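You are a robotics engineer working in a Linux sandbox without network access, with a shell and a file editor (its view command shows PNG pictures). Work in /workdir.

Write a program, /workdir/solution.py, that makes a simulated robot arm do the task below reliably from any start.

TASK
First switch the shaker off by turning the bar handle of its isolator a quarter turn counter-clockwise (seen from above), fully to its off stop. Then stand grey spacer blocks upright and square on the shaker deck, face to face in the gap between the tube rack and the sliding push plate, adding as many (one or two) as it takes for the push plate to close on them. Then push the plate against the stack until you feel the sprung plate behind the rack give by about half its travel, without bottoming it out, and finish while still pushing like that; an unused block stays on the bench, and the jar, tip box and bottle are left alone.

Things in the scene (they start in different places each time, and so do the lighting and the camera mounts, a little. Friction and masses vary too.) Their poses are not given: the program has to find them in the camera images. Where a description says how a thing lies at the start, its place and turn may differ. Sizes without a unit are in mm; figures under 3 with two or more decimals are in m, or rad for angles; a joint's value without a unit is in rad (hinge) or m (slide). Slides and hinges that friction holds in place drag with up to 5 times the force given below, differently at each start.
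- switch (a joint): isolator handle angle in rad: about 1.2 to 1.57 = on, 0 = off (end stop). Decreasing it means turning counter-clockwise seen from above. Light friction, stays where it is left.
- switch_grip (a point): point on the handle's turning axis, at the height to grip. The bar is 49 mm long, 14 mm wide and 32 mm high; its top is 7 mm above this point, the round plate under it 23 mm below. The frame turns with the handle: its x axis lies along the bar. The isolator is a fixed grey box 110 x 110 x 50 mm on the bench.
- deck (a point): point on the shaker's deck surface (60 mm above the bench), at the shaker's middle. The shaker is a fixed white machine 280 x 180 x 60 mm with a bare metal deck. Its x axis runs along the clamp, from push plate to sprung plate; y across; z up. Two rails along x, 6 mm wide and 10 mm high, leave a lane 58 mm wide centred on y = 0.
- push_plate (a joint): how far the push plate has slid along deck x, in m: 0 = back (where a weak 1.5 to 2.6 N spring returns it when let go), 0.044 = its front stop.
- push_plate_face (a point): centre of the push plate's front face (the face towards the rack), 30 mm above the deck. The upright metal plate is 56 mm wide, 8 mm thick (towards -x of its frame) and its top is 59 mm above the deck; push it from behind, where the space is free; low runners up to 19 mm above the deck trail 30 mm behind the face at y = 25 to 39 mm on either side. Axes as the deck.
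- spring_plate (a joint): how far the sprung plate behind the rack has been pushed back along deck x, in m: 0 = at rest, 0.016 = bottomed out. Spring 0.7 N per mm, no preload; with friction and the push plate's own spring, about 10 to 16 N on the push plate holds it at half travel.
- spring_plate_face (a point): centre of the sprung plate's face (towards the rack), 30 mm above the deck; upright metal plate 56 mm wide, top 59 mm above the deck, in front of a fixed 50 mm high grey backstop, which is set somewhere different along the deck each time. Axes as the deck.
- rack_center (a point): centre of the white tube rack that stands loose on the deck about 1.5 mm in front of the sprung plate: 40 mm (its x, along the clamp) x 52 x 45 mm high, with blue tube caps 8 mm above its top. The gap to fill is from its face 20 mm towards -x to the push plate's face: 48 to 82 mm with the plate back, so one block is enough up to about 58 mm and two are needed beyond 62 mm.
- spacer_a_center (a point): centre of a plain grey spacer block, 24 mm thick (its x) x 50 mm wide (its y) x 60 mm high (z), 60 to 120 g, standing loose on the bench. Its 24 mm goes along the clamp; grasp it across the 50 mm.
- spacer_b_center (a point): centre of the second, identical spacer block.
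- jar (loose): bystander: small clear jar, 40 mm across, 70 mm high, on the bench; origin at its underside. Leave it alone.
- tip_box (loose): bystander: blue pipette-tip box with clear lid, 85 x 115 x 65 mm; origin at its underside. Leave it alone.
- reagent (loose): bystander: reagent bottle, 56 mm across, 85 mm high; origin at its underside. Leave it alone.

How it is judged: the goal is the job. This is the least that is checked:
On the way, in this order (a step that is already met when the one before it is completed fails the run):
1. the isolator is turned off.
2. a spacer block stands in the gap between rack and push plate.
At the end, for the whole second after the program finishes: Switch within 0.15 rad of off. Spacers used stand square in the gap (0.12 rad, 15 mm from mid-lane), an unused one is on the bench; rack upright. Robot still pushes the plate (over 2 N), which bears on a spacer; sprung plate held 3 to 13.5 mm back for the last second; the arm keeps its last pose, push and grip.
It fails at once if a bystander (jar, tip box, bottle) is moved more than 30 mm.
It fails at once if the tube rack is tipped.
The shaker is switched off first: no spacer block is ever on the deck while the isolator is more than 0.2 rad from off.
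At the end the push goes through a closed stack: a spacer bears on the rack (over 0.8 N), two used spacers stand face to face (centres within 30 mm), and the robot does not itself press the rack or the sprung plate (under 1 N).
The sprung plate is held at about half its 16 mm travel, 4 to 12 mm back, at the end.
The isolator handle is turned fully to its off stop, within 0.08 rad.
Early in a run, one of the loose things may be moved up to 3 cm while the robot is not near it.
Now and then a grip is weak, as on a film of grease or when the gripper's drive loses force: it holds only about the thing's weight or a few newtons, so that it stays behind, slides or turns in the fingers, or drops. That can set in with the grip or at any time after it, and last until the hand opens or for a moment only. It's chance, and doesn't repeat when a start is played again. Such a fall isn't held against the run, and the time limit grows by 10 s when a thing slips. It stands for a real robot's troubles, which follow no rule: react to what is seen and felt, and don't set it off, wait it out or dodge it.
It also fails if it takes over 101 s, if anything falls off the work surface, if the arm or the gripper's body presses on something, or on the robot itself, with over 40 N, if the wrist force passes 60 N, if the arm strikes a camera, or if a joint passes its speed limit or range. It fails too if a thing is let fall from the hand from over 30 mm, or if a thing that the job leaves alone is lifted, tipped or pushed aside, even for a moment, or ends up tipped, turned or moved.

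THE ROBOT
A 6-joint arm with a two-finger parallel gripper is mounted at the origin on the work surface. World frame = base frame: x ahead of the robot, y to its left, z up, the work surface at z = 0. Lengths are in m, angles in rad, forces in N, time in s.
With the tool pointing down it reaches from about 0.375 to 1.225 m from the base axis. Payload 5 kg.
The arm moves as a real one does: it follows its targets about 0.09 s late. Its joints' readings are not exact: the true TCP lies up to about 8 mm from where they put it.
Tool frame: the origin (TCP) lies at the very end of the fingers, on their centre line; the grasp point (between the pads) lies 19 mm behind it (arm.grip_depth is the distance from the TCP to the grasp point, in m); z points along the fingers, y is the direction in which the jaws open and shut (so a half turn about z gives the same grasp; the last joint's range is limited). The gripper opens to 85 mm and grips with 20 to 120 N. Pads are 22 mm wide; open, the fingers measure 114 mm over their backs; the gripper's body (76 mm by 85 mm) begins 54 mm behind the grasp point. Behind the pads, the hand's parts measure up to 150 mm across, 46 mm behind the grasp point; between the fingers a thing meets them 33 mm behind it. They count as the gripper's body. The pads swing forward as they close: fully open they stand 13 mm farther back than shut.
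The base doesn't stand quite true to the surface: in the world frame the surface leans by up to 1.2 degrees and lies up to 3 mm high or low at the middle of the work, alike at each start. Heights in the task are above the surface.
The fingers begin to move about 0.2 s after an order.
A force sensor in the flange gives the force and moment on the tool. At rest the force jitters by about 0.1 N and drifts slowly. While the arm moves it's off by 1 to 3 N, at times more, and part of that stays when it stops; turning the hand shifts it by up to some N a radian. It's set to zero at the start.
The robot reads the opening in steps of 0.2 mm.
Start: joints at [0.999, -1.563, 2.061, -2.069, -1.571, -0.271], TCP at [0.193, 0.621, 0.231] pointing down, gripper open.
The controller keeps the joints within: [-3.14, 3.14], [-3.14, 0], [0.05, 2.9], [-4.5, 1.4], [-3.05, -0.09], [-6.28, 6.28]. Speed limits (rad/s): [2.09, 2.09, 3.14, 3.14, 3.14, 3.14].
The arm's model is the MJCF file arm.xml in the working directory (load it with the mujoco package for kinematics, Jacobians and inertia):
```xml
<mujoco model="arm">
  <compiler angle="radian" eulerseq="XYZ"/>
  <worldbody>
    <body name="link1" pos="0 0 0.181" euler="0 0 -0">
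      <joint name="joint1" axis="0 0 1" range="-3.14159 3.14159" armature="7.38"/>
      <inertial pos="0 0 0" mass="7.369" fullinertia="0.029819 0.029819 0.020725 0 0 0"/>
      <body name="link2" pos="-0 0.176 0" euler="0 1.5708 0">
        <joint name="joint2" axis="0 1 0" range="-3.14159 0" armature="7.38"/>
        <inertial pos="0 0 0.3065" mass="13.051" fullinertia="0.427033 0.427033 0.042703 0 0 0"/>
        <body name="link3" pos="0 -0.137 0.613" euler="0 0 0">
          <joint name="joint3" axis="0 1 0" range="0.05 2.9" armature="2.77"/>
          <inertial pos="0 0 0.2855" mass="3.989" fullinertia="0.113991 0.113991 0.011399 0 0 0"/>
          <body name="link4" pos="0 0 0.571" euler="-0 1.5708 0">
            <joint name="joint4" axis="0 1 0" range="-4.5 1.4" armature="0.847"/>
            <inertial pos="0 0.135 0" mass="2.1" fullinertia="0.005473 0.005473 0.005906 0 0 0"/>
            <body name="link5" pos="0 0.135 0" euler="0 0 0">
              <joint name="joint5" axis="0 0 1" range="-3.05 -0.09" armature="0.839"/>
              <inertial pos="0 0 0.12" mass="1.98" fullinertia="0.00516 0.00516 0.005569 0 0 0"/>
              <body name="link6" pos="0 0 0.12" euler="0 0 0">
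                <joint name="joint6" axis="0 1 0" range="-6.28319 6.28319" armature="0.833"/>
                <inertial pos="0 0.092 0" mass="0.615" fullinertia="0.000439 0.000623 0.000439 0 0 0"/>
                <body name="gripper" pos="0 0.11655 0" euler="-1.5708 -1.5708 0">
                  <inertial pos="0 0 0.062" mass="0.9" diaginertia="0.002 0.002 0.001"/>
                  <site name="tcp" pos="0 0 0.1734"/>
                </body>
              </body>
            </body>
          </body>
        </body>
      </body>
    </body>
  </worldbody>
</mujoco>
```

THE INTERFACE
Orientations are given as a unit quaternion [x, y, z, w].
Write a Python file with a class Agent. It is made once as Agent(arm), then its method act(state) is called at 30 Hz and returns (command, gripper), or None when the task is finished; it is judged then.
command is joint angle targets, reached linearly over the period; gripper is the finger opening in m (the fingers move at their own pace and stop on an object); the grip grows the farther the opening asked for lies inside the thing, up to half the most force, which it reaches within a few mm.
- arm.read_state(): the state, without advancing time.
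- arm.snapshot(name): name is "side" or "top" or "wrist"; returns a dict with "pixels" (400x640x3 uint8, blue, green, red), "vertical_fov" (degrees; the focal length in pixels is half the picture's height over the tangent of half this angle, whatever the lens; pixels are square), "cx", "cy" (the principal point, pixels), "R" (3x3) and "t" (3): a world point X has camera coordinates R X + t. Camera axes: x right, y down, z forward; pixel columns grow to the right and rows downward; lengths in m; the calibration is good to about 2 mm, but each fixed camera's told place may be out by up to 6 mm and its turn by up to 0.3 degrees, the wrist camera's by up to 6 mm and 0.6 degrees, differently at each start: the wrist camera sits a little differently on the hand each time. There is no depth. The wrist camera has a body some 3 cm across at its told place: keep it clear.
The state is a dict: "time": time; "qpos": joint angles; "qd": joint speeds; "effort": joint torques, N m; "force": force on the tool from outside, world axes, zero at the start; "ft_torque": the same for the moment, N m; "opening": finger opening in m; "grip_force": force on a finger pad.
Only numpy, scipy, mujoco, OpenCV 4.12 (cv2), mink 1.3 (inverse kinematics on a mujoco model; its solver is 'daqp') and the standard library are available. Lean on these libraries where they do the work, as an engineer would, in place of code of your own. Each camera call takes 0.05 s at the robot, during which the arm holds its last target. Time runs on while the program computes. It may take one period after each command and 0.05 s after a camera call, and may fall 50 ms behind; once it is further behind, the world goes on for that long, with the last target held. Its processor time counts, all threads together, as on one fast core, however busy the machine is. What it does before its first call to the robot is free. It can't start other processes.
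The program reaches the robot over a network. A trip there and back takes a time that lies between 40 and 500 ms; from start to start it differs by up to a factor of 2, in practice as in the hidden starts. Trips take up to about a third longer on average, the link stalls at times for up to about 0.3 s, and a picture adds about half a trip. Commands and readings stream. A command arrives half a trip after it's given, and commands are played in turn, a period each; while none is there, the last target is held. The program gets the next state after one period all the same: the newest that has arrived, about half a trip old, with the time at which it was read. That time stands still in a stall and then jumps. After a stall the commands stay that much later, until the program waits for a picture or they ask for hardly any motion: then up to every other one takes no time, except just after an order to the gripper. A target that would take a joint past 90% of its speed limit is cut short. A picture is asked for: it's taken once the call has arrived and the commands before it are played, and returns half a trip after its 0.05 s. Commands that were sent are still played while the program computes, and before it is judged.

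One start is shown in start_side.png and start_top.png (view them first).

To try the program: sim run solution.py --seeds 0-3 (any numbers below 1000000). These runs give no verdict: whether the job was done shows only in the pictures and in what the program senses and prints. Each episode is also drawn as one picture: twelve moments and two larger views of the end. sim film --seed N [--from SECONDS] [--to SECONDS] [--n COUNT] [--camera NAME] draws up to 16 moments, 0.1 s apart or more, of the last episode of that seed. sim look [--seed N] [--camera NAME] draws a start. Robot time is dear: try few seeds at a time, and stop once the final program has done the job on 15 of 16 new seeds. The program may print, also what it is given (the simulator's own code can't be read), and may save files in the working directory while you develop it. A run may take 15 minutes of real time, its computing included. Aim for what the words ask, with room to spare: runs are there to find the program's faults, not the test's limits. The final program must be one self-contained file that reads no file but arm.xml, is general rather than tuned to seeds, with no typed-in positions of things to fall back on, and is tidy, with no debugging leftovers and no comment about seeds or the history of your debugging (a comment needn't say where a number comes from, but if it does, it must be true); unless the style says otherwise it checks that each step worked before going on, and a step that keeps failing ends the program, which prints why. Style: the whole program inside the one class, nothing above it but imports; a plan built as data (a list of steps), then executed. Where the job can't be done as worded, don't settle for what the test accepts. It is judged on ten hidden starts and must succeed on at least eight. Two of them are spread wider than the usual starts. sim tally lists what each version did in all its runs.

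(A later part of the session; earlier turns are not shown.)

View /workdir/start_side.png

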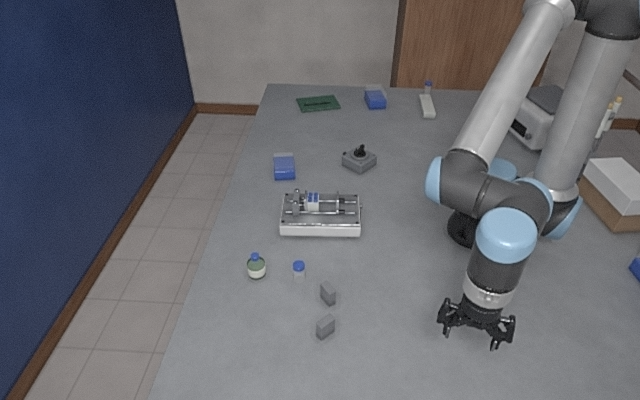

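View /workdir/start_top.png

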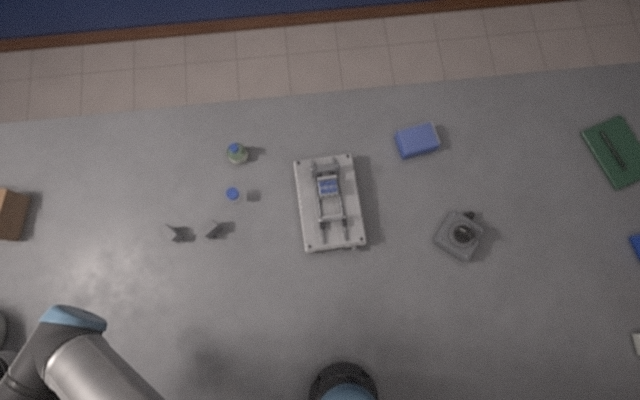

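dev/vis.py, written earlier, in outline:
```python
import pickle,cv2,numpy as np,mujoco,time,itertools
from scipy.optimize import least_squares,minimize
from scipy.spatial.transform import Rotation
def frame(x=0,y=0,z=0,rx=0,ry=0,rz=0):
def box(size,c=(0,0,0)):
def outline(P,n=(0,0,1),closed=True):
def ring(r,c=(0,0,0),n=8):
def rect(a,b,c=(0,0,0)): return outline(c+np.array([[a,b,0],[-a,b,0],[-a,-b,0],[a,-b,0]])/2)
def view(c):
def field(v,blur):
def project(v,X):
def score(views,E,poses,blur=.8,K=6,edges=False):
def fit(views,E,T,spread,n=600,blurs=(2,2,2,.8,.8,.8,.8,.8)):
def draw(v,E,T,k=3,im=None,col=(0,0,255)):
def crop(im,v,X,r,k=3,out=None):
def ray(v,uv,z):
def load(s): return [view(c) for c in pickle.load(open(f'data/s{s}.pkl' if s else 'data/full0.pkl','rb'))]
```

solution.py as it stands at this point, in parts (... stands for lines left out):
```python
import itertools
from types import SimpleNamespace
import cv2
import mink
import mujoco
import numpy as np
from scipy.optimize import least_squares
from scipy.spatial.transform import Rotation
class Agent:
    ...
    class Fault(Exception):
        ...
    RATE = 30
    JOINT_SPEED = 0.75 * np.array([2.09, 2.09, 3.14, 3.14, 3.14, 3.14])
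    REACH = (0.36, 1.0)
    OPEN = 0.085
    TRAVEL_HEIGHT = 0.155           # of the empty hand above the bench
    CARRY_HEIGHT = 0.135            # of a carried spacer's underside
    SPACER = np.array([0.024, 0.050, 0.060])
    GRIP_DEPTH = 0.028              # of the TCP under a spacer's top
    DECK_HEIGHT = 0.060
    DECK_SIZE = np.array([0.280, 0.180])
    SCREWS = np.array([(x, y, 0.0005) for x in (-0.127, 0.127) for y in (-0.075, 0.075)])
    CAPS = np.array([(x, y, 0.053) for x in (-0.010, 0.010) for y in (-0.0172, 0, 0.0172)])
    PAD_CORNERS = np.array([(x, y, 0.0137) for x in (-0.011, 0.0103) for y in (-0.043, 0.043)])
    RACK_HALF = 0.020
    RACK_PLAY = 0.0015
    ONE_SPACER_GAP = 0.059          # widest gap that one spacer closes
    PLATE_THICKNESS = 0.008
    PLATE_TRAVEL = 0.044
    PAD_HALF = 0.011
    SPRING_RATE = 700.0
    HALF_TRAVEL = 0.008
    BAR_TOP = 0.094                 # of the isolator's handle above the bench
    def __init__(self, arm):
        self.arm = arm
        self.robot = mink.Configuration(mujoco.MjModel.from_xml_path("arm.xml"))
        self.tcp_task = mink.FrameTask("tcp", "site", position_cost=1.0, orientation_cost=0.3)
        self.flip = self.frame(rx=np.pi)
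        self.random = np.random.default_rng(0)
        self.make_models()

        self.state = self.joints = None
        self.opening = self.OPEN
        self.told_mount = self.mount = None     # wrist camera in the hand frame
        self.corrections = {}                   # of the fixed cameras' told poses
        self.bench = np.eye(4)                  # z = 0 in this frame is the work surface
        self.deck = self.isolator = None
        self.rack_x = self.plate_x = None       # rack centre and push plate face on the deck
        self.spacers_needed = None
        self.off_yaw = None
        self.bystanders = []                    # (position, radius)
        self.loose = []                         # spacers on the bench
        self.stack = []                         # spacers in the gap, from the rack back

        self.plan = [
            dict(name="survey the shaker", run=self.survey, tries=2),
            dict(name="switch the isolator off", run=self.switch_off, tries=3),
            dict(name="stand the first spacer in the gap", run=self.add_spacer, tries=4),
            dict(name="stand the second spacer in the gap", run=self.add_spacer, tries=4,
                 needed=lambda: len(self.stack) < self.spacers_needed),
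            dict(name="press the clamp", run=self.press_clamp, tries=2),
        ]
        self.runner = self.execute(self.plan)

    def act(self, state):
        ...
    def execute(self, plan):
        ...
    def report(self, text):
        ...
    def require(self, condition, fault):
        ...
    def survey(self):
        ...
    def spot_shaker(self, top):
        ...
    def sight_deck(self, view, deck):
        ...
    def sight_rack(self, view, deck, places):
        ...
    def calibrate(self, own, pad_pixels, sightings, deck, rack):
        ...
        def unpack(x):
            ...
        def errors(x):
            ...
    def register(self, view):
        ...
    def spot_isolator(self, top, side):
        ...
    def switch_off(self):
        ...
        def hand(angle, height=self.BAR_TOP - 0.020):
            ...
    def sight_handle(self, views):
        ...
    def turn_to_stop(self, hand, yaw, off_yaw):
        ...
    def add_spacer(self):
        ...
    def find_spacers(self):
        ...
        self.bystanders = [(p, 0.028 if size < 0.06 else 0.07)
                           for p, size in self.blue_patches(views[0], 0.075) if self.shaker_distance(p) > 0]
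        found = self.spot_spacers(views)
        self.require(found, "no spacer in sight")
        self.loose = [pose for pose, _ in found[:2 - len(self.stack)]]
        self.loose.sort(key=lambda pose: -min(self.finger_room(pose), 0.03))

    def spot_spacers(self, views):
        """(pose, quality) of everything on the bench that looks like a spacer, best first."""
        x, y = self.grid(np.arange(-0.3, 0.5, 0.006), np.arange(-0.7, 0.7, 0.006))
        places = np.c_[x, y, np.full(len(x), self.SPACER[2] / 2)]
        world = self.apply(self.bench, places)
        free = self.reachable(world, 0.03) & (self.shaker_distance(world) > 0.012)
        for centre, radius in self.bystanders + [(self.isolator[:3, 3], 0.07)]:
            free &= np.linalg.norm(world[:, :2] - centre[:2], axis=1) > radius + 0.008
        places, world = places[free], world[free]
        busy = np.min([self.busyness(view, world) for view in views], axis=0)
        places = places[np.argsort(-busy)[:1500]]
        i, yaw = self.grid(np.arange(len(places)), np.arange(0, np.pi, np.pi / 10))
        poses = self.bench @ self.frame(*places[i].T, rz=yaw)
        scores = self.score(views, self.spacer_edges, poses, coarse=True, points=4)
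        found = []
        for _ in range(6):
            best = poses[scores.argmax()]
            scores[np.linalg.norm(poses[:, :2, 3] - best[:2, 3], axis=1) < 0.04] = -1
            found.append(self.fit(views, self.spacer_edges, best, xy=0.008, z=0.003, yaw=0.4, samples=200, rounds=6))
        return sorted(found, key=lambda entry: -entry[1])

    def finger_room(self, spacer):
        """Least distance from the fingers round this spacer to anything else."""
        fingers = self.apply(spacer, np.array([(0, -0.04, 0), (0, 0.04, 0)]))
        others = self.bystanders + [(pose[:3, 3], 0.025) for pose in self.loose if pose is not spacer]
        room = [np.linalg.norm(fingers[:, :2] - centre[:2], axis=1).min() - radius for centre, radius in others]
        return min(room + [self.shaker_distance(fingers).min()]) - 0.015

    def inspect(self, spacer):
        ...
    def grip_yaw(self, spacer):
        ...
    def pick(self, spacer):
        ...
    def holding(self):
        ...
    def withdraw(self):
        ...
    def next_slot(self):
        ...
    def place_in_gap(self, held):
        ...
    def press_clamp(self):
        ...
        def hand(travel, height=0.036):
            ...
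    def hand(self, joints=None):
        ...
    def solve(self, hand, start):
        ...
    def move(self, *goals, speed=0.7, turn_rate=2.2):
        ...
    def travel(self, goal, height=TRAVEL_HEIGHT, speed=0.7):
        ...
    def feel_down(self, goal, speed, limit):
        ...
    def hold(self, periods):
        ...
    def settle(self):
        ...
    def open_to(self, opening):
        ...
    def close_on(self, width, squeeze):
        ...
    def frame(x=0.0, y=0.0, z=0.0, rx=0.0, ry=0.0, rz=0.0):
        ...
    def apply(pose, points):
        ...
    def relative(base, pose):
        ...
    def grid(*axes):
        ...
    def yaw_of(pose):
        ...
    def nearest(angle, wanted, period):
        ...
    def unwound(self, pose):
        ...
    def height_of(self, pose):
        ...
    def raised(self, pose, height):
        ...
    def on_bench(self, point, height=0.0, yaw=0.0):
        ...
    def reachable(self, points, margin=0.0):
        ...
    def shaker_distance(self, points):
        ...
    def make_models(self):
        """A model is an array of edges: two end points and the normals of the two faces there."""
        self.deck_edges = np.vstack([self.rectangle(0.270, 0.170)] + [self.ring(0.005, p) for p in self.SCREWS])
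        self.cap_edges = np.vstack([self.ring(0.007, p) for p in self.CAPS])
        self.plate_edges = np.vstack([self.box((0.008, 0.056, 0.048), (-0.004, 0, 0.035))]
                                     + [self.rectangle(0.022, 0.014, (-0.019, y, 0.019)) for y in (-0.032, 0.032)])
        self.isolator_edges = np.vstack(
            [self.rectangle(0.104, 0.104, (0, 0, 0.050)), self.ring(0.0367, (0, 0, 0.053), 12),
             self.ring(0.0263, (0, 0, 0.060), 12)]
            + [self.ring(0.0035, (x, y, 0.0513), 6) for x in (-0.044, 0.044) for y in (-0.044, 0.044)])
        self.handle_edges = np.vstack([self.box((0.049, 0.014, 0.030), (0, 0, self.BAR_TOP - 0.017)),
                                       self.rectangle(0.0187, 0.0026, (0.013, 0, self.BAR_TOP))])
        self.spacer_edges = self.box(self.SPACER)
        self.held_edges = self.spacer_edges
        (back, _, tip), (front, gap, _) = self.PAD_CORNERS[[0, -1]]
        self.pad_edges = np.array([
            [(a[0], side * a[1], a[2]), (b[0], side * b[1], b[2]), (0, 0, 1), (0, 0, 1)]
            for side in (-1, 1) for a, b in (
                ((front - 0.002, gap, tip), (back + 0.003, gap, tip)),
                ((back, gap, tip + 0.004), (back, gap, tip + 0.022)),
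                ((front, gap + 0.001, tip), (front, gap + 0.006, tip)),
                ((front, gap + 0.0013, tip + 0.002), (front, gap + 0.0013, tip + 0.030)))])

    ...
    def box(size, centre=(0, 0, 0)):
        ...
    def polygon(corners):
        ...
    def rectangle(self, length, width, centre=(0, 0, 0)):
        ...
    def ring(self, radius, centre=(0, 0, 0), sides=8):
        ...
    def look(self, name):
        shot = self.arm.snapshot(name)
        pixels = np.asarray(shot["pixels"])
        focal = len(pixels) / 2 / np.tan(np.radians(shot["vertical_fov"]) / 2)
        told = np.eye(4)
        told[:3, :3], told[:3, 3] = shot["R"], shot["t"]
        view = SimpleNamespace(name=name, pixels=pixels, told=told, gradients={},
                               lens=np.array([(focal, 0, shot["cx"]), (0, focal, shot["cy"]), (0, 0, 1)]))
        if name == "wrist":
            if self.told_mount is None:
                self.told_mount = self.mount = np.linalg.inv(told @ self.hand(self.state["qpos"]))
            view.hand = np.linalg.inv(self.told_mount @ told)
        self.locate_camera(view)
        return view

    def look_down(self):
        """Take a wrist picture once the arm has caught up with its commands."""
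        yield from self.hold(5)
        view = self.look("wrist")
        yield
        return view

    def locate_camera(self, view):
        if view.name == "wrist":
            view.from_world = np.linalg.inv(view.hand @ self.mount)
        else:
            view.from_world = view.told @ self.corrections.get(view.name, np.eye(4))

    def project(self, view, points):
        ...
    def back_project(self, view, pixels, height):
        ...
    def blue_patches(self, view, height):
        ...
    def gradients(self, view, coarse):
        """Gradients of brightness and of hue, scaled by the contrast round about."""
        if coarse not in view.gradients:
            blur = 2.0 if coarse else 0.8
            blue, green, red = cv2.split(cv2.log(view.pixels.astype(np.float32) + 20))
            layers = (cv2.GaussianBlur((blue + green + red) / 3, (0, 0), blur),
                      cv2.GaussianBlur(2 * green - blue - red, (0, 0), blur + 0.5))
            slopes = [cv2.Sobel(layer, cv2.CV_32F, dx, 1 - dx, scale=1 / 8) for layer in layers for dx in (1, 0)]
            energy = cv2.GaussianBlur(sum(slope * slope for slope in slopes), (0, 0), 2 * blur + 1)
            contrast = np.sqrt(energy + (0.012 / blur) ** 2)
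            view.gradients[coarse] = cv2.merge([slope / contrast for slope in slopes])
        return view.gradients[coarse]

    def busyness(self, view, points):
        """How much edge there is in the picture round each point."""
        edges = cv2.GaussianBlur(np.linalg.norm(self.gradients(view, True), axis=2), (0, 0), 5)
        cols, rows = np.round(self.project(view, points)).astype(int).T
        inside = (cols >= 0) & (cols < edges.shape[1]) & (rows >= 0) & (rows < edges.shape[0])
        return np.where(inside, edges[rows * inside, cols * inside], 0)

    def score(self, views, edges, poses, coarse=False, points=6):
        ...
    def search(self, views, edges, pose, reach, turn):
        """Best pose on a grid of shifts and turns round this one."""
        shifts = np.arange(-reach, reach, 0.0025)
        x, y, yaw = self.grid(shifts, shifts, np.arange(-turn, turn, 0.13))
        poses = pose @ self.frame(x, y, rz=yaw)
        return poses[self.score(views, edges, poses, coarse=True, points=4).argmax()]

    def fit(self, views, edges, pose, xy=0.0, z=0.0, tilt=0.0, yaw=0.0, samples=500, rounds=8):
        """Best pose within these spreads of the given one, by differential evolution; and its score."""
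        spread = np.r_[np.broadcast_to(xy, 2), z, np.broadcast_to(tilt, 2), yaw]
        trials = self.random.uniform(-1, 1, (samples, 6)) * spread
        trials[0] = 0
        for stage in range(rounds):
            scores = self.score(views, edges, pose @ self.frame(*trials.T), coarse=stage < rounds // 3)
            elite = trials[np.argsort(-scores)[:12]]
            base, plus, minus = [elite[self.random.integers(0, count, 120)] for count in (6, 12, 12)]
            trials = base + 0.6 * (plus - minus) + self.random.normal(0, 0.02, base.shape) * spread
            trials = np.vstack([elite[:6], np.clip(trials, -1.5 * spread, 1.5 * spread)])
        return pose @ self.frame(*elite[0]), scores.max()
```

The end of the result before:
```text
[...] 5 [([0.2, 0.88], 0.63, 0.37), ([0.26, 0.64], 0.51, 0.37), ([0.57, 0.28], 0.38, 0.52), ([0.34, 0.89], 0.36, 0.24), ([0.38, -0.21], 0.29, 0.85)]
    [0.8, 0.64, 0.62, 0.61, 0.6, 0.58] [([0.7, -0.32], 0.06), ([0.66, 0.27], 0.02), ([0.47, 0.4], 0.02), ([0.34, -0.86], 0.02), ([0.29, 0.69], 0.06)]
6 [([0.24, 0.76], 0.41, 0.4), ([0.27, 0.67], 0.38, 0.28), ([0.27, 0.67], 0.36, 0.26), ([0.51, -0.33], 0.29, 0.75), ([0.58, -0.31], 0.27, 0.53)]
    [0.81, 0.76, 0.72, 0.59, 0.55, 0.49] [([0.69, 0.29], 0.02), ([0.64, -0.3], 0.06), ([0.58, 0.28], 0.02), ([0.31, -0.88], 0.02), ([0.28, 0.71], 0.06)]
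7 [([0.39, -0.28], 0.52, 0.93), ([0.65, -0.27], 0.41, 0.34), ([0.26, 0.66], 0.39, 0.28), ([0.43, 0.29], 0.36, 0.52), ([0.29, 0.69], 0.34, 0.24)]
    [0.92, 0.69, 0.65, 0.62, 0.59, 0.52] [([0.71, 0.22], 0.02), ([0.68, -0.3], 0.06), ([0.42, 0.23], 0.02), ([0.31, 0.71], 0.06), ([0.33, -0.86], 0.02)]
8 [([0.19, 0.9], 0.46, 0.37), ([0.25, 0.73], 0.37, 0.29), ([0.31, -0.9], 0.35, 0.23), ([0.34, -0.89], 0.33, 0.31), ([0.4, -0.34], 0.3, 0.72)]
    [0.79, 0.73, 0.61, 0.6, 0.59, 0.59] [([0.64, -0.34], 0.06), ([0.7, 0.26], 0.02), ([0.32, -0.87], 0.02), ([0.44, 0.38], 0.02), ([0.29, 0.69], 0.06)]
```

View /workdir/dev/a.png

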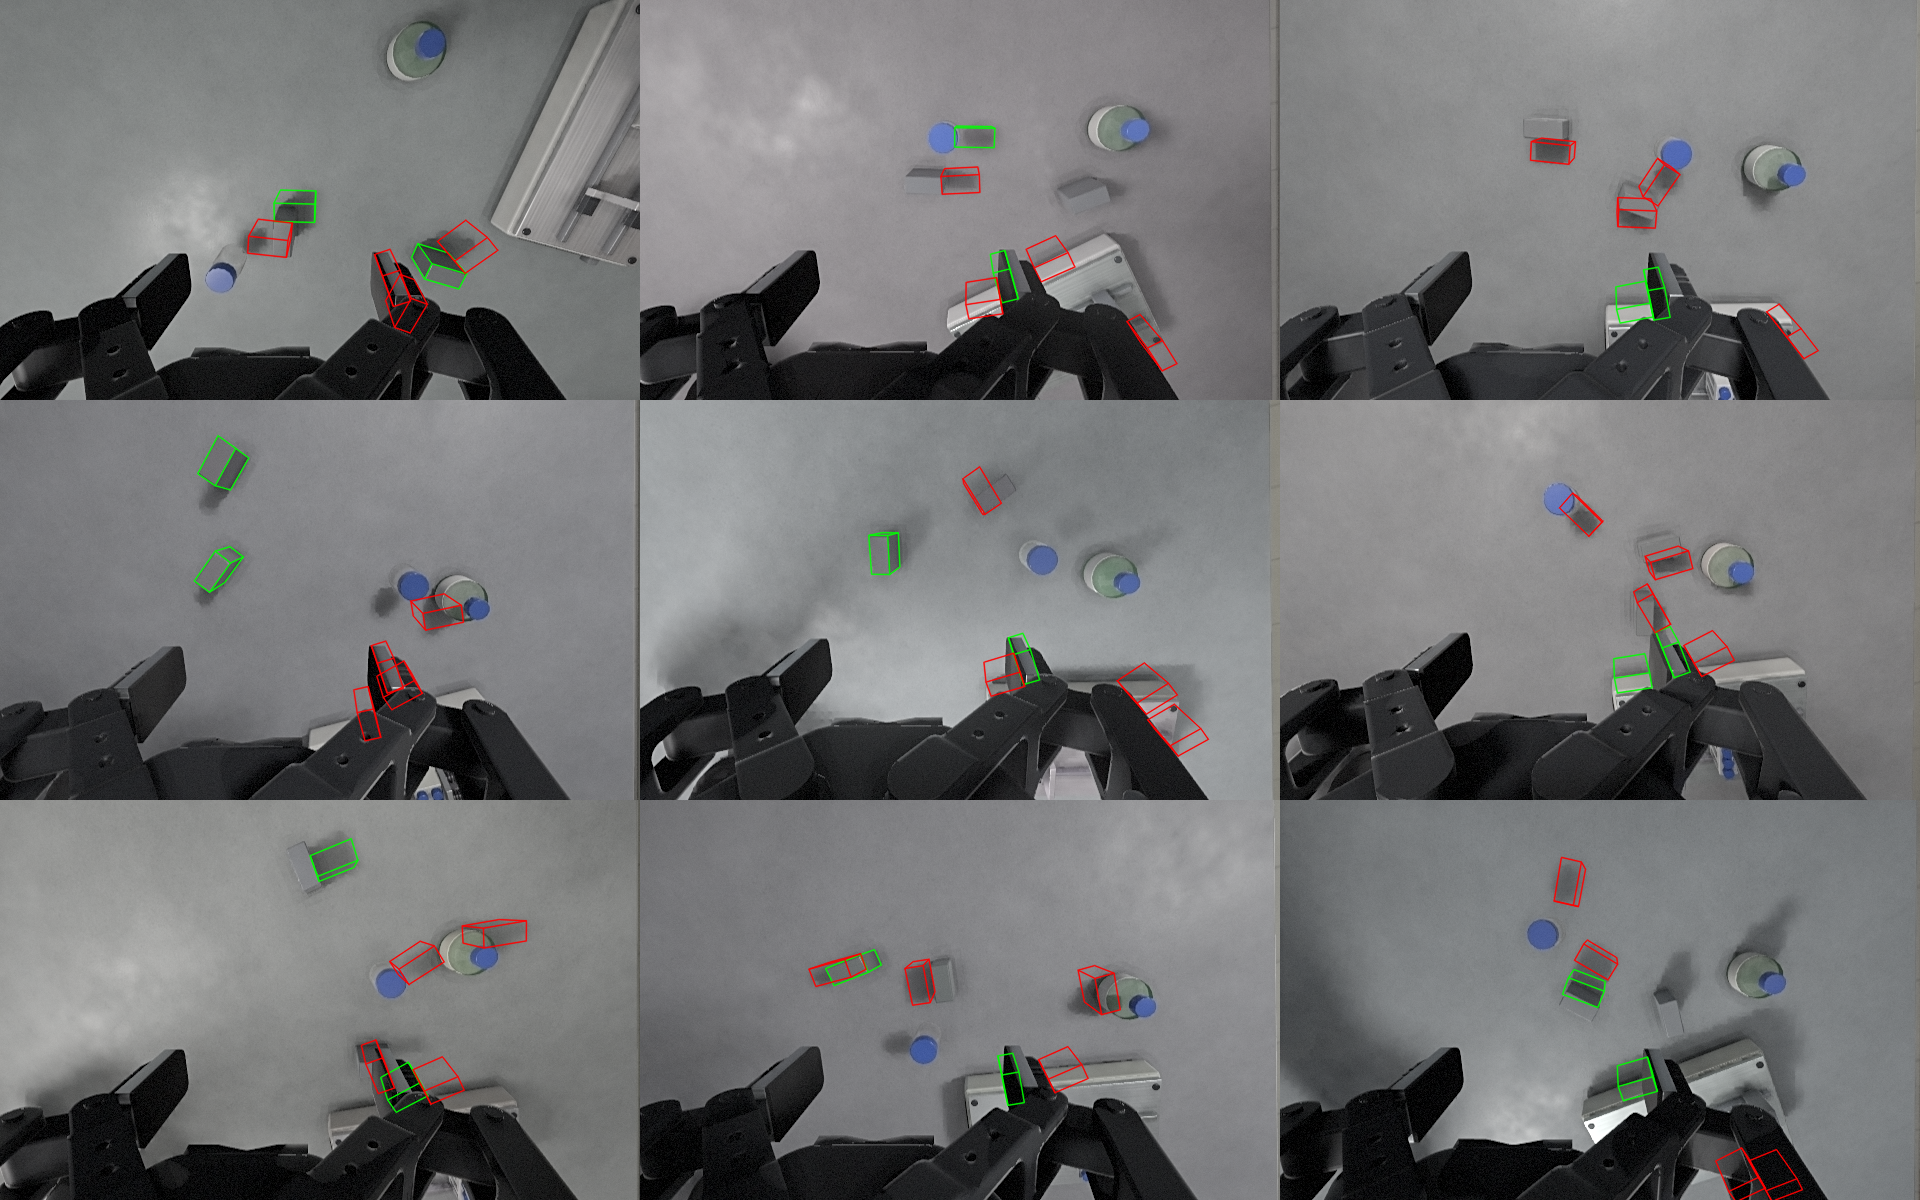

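```bash
cd /workdir; python - <<'E'
s=open('solution.py').read()
a=s.index("            slopes = [cv2.Sobel"); b=s.index("    def busyness")
s=s[:a]+'''            layers = [layer - cv2.GaussianBlur(layer, (0, 0), self.HP * blur) for layer in layers]    # drops soft shadows
            slopes = [cv2.Sobel(layer, cv2.CV_32F, dx, 1 - dx, scale=1 / 8) for layer in layers for dx in (1, 0)]
            energy = cv2.GaussianBlur(sum(slope * slope for slope in slopes), (0, 0), 2 * blur + 1)
            gain = view.clear / np.sqrt(energy + (self.G0 / blur) ** 2)
            view.gradients[coarse] = cv2.merge([slope * gain for slope in slopes])
        return view.gradients[coarse]

'''+s[b:]
s=s.replace("    RATE = 30\n","    HP = 3.0\n    G0 = 0.008\n    CB = 2.0\n    RATE = 30\n").replace("blur = 2.0 if","blur = self.CB if")
s=s.replace("told=told, gradients={},","told=told, gradients={},\n                               clear=np.ones(pixels.shape[:2], np.float32),")
s=s.replace('''        view = self.look("wrist")
        yield
''','''        view = self.look("wrist")
        self.mask_fingers(view)
        yield
''')
s=s.replace('''    def locate_camera(''','''    def mask_fingers(self, view):
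        """Blank out the part of a wrist picture that the open gripper fills."""
        outline = np.array([(0.012, 0.2, 0.013), (0.012, 0.041, 0.013), (-0.012, 0.041, 0.013), (-0.012, 0.03, 0.03),
                            (-0.012, -0.03, 0.03), (-0.012, -0.041, 0.013), (0.012, -0.041, 0.013), (0.012, -0.2, 0.013),
                            (0, -0.2, 0.1), (0, 0.2, 0.1)])
        cv2.fillPoly(view.clear, [self.project(view, self.apply(view.hand, outline)).astype(np.int32)], 0)

    def locate_camera(''')
open('solution.py','w').write(s)
E
cat > dev/t6.py <<'E'
import sys;sys.path.insert(0,'.')
from vis import *
from solution import Agent
exec(open('dev/t5.py').read().split('ims=[]')[0])
ims=[];GT={}
for s in range(9):
    A,get=setup(s);top=get(0);ws=[get(i) for i in ([3,5,2,4] if s else [3,4,5,2])]
    for w in ws: A.mask_fingers(w)
    x,y=A.grid(np.arange(.33,.75,.0025),np.arange(.08,.58,.0025));W=np.c_[x,y,0*x];W=A.apply(np.linalg.inv(A.bench),W);W[:,2]=.03;Wd=A.apply(A.bench,W)
    ok=(A.shaker_distance(Wd)>.02)&(A.busyness(top,Wd)>.2)
    for p,_ in A.blue_patches(top,.075): ok&=np.linalg.norm(Wd[:,:2]-p[:2],axis=1)>.045
    W=W[ok];i,yaw=A.grid(np.arange(len(W)),np.arange(0,np.pi,.1));P=A.bench@A.frame(*W[i].T,rz=yaw)
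    sc=np.concatenate([A.score(ws[:3],A.spacer_edges,P[k:k+20000]) for k in range(0,len(P),20000)]);f=[]
    for k in range(4):
        b=P[sc.argmax()];sc[np.linalg.norm(P[:,:2,3]-b[:2,3],axis=1)<.04]=-1;f.append(A.fit(ws[:3],A.spacer_edges,b,xy=.002,z=.004,yaw=.1,rounds=2))
    f.sort(key=lambda e:-e[1]);GT[s]=[f[0][0],f[1][0]]
    print(s,len(W),[(p[:2,3].round(3).tolist(),round(float(A.height_of(p)),4),[round(float(A.score([w],A.spacer_edges,p[None])[0]),2) for w in ws]) for p,q in f])
    w=ws[0];v=dict(px=(w.pixels*(.6+.4*w.clear[...,None])).astype('uint8'),T=w.from_world,K=w.lens);im=None
    for i,(p,q) in enumerate(f): im=draw(v,A.spacer_edges,p,1,im,(0,255,0) if i<2 else (0,0,255))
    ims.append(im)
cv2.imwrite('dev/a.png',tile(ims,3));pickle.dump(GT,open('data/gt.pkl','wb'))
E
time python dev/t6.py
```

View /workdir/dev/a.png

```text
0 30946 [([0.483, 0.399], 0.0318, [0.16, 0.58, 0.39, 0.0]), ([0.493, 0.359], 0.0335, [0.55, 0.1, 0.17, 0.0]), ([0.579, 0.092], 0.0282, [0.51, 0.0, 0.24, 0.0]), ([0.44, 0.367], 0.0279, [0.14, 0.13, 0.46, 0.0])]
1 27932 [([0.658, 0.24], 0.0284, [0.74, 0.8, 0.0, 0.0]), ([0.453, 0.316], 0.0277, [0.87, 0.24, 0.0, 0.0]), ([0.5, 0.297], 0.029, [0.33, 0.33, 0.0, 0.0]), ([0.454, 0.277], 0.0322, [0.14, 0.52, 0.0, 0.0])]
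2 31107 [([0.536, 0.266], 0.0302, [0.77, 0.75, 0.0, 0.0]), ([0.442, 0.393], 0.0299, [0.83, 0.25, 0.0, 0.0]), ([0.586, 0.266], 0.027, [0.24, 0.52, 0.0, 0.0]), ([0.484, 0.267], 0.0289, [0.13, 0.52, 0.0, 0.0])]
3 31462 [([0.418, 0.478], 0.0336, [1.02, 0.0, 0.69, 0.0]), ([0.364, 0.356], 0.0265, [0.95, 0.0, 0.0, 0.0]), ([0.455, 0.512], 0.0323, [0.37, 0.0, 0.45, 0.0]), ([0.455, 0.463], 0.0291, [0.19, 0.0, 0.34, 0.0])]
4 30164 [([0.405, 0.368], 0.0295, [0.87, 0.0, 0.0, 0.0]), ([0.564, 0.399], 0.0309, [0.61, 0.04, 0.06, 0.0]), ([0.574, 0.274], 0.0273, [0.17, 0.37, 0.0, 0.0]), ([0.572, 0.322], 0.0337, [0.12, 0.4, 0.0, 0.0])]
5 28667 [([0.538, 0.238], 0.0307, [0.57, 0.83, 0.0, 0.0]), ([0.599, 0.315], 0.0282, [0.12, 0.81, 0.0, 0.0]), ([0.561, 0.315], 0.0323, [0.31, 0.53, 0.0, 0.0]), ([0.564, 0.275], 0.0285, [0.25, 0.55, 0.0, 0.0])]
6 30930 [([0.513, 0.447], 0.0331, [0.9, 0.0, 0.48, 0.0]), ([0.521, 0.16], 0.0261, [0.06, 1.02, 0.0, 0.01]), ([0.549, 0.461], 0.0283, [0.55, 0.0, 0.28, 0.0]), ([0.507, 0.492], 0.0311, [0.16, 0.0, 0.47, 0.0])]
7 28173 [([0.473, 0.312], 0.0261, [0.9, 0.93, 0.0, 0.0]), ([0.36, 0.365], 0.0279, [0.84, 0.0, 0.0, 0.0]), ([0.489, 0.166], 0.0312, [0.52, 0.18, 0.0, 0.02]), ([0.479, 0.258], 0.029, [0.12, 0.45, 0.0, 0.0])]
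8 27616 [([0.46, 0.283], 0.0262, [0.88, 0.55, 0.0, 0.0]), ([0.578, 0.232], 0.0317, [0.55, 0.77, 0.0, 0.0]), ([0.502, 0.252], 0.0296, [0.35, 0.38, 0.0, 0.0]), ([0.572, 0.279], 0.0279, [0.23, 0.49, 0.0, 0.0])]

real	1m27.663s
user	2m49.329s
sys	0m10.936s
```

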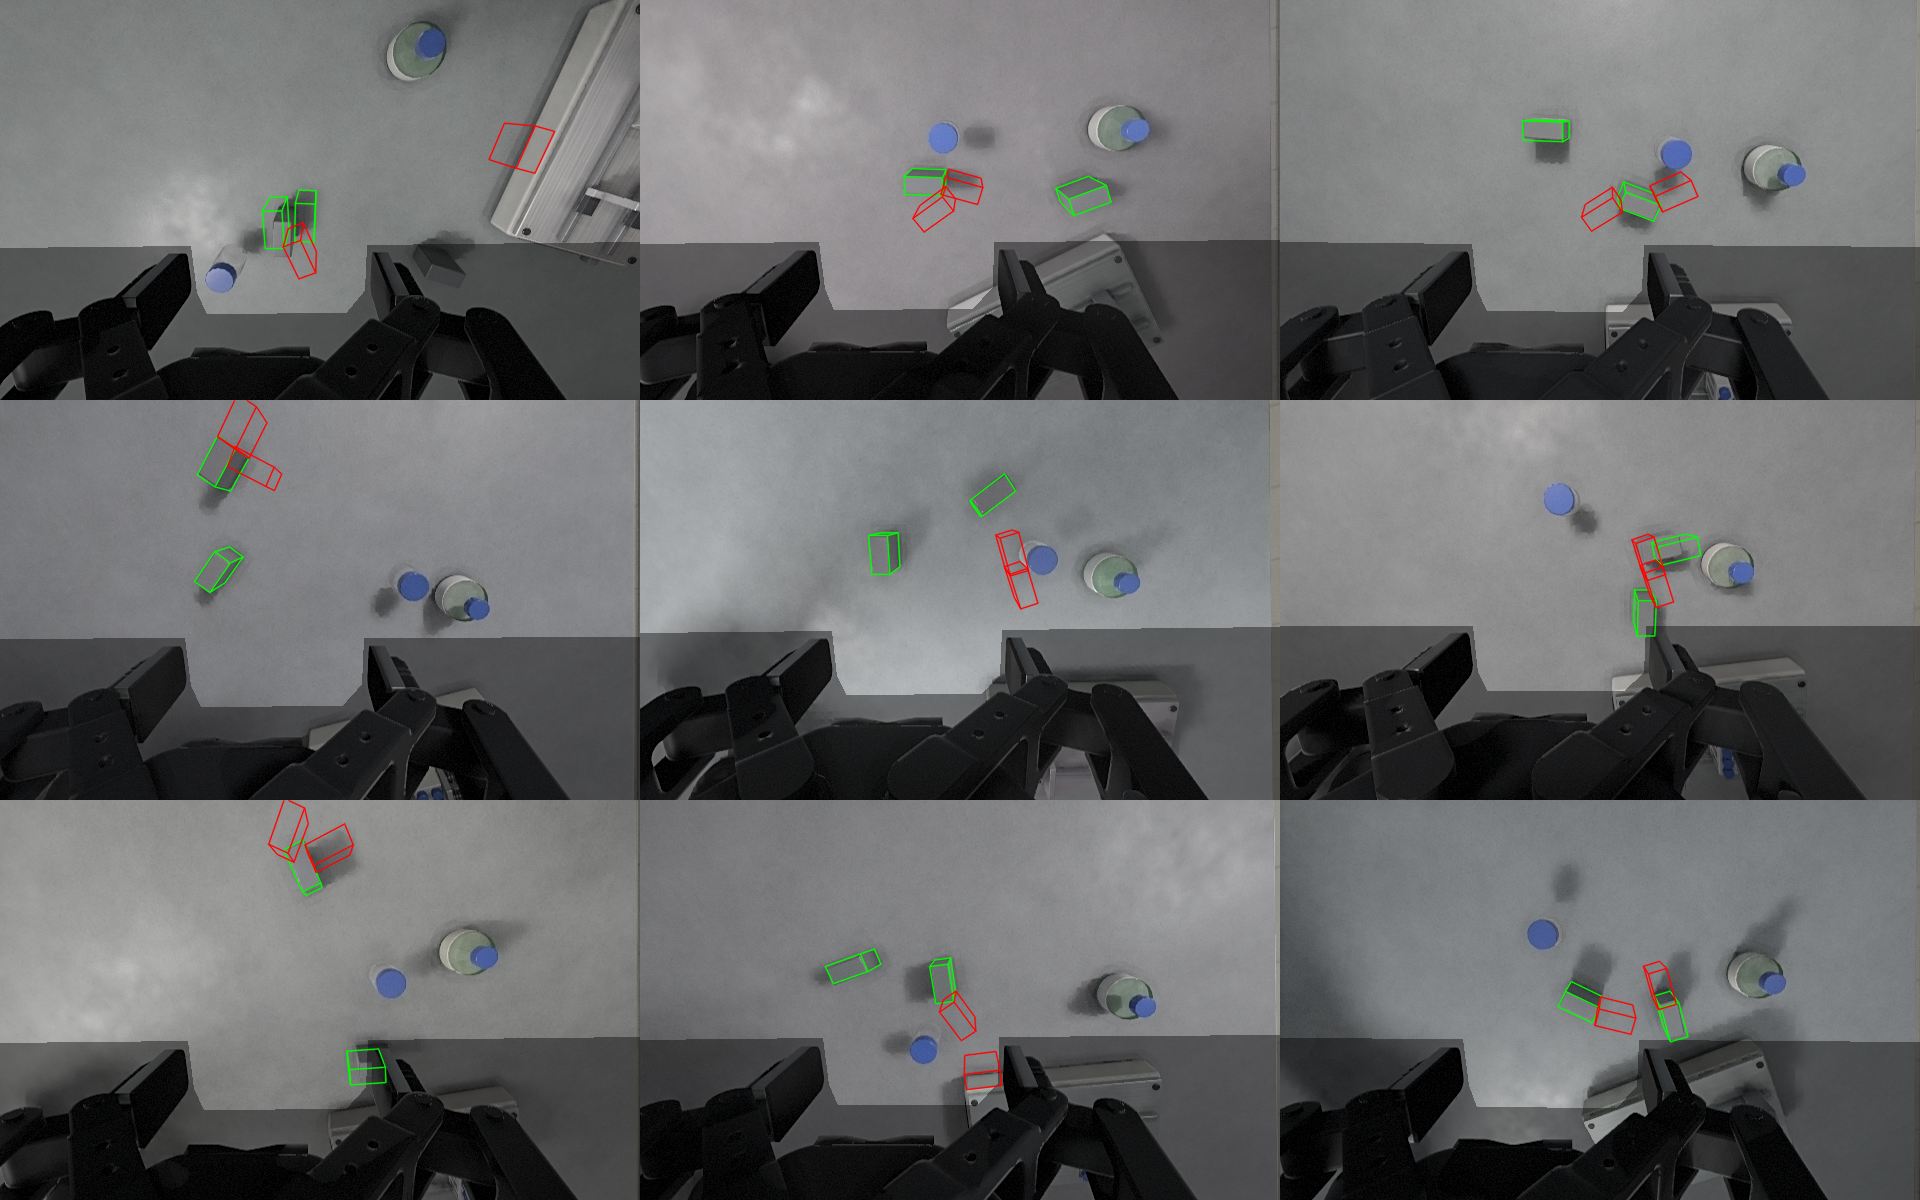

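```bash
cd /workdir; python - <<'E'
s=open('solution.py').read()
a=s.index("    def spot_spacers"); b=s.index("    def finger_room")
s=s[:a]+'''    def spot_spacers(self, view, allowed, floor=0.0, postures=1):
        """(pose, quality) of what looks like a spacer resting at this height, best first.

        Every straight line in the picture is tried as an edge of a spacer's upper face.
        """
        grey = cv2.log(view.pixels.astype(np.float32).mean(2) + 20)
        detail = np.clip(128 + 500 * (grey - cv2.GaussianBlur(grey, (0, 0), 4)) * view.clear, 0, 255)
        lines = cv2.createLineSegmentDetector().detect(detail.astype(np.uint8))[0]
        if lines is None:
            return []
        poses = []
        for posture in self.postures[:postures]:
            length, width, height = np.abs(posture[:3, :3] @ self.SPACER)
            ends = self.back_project(view, lines.reshape(-1, 2), floor + height)
            start, end = self.apply(np.linalg.inv(self.bench), ends).reshape(-1, 2, 3).transpose(1, 0, 2)
            seen = np.linalg.norm(end - start, axis=1)
            line = self.frame(*(start + end).T[:2] / 2, floor + height / 2, rz=np.arctan2(*(end - start).T[1::-1]))
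            for along, across, turn in ((length, width, 0), (width, length, np.pi / 2)):
                i, side, slide = self.grid(np.flatnonzero((seen > 0.4 * along) & (seen < 1.25 * along)),
                                           (-0.5, 0.5), np.linspace(-0.5, 0.5, 7))
                shift = self.frame(slide * np.maximum(np.abs(along - seen[i]), 0.004), side * across, rz=turn)
                poses.append(self.bench @ line[i] @ shift @ posture)
        poses = np.concatenate(poses)
        poses = poses[allowed(poses[:, :3, 3])]
        found = []
        scores = self.score([view], self.spacer_edges, poses) if len(poses) else np.zeros(1)
        while len(found) < 5 and scores.max() > 0.25:
            best = poses[scores.argmax()]
            scores[np.linalg.norm(poses[:, :3, 3] - best[:3, 3], axis=1) < 0.012] = 0
            found.append(self.fit_resting([view], best))
        found.sort(key=lambda entry: -entry[1])
        return [(pose, quality) for i, (pose, quality) in enumerate(found)
                if all(np.linalg.norm(pose[:3, 3] - other[:3, 3]) > 0.05 for other, _ in found[:i])]

    def fit_resting(self, views, spacer):
        """Refine the pose of a spacer that rests on one of its faces."""
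        level = self.on_bench(spacer[:3, 3], self.height_of(spacer))
        posture = self.relative(level, spacer)
        pose, quality = self.fit(views, self.spacer_edges @ posture[:3, :3].T, level,
                                 xy=0.002, z=0.004, yaw=0.06, samples=200, rounds=5, coarse=0)
        return pose @ posture, quality

    def on_free_bench(self, points):
        free = self.reachable(points, 0.06) & (self.shaker_distance(points) > 0.010)
        for centre, radius in self.bystanders:
            free &= np.linalg.norm(points[:, :2] - centre[:2], axis=1) > radius + 0.005
        return free

'''+s[b:]
s=s.replace("samples=500, rounds=8):","samples=500, rounds=8, coarse=2):").replace("coarse=stage < rounds // 3","coarse=stage < coarse")
s=s.replace("        self.held_edges =","        self.postures = [np.eye(4), self.frame(ry=np.pi / 2), self.frame(rx=np.pi / 2)]\n        self.held_edges =")
s=s.replace("        self.arm = arm\n","        cv2.setNumThreads(1)\n        self.arm = arm\n")
open('solution.py','w').write(s)
E
cat > dev/t7.py <<'E'
import sys;sys.path.insert(0,'.')
from vis import *
from solution import Agent
exec(open('dev/t5.py').read().split('ims=[]')[0])
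ims=[]
for s in range(9):
    A,get=setup(s);top=get(0)
    A.bystanders=[(p,0.02 if size<0.06 else 0.06) for p,size in A.blue_patches(top,0.075) if A.shaker_distance(p)>0]
    for k in (3,5,1):
        w=get(k)
        if k!=1: A.mask_fingers(w)
        t=time.process_time();f=A.spot_spacers(w,A.on_free_bench,postures=1);t=time.process_time()-t
        print(s,k,'%.2f'%t,[(p[:2,3].round(3).tolist(),round(float(q),2)) for p,q in f])
        v=dict(px=w.pixels,T=w.from_world,K=w.lens);im=w.pixels.copy()
        for i,(p,q) in enumerate(f): im=draw(v,A.spacer_edges,p,1,im,(0,255,0) if q>.6 else (0,0,255))
        if k==3: ims.append(im)
cv2.imwrite('dev/a.png',tile(ims,3))
E
OMP_NUM_THREADS=1 python dev/t7.py
```

View /workdir/dev/a.png

```text
0 3 0.06 [([0.466, 0.39], 0.87)]
0 5 0.07 [([0.489, -0.329], 0.57), ([0.488, 0.381], 0.55), ([0.489, -0.219], 0.48)]
0 1 0.07 [([0.47, 0.363], 1.03), ([0.116, -0.409], 0.68)]
1 3 0.06 [([0.453, 0.317], 0.89), ([0.66, 0.238], 0.75), ([0.534, 0.358], 0.52)]
1 5 0.07 [([0.657, 0.24], 0.84), ([0.444, 0.299], 0.57), ([0.495, -0.288], 0.51), ([0.517, -0.203], 0.51)]
1 1 0.08 [([0.652, 0.226], 1.11), ([0.45, 0.299], 0.83)]
2 3 0.06 [([0.444, 0.396], 1.01), ([0.536, 0.265], 0.83)]
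2 5 0.07 [([0.535, 0.269], 0.82)]
2 1 0.07 [([0.529, 0.234], 1.02), ([0.449, 0.389], 0.92), ([0.205, 0.414], 0.55), ([0.613, -0.177], 0.55)]
Traceback (most recent call last):
  File "/workdir/dev/t7.py", line 7, in <module>
    A,get=setup(s);top=get(0)
          ~~~~~^^^
  File "<string>", line 10, in setup
  File "/workdir/solution.py", line 138, in survey
    self.calibrate(own, pad_pixels, sightings, deck, rack)
    ~~~~~~~~~~~~~~^^^^^^^^^^^^^^^^^^^^^^^^^^^^^^^^^^^^^^^^
  File "/workdir/solution.py", line 209, in calibrate
    self.require(np.sqrt(np.mean(best.fun ** 2)) < 0.6, "the views of the deck disagree")
    ~~~~~~~~~~~~^^^^^^^^^^^^^^^^^^^^^^^^^^^^^^^^^^^^^^^^^^^^^^^^^^^^^^^^^^^^^^^^^^^^^^^^^
  File "/workdir/solution.py", line 116, in require
    raise self.Fault(fault)
solution.Agent.Fault: the views of the deck disagree
```

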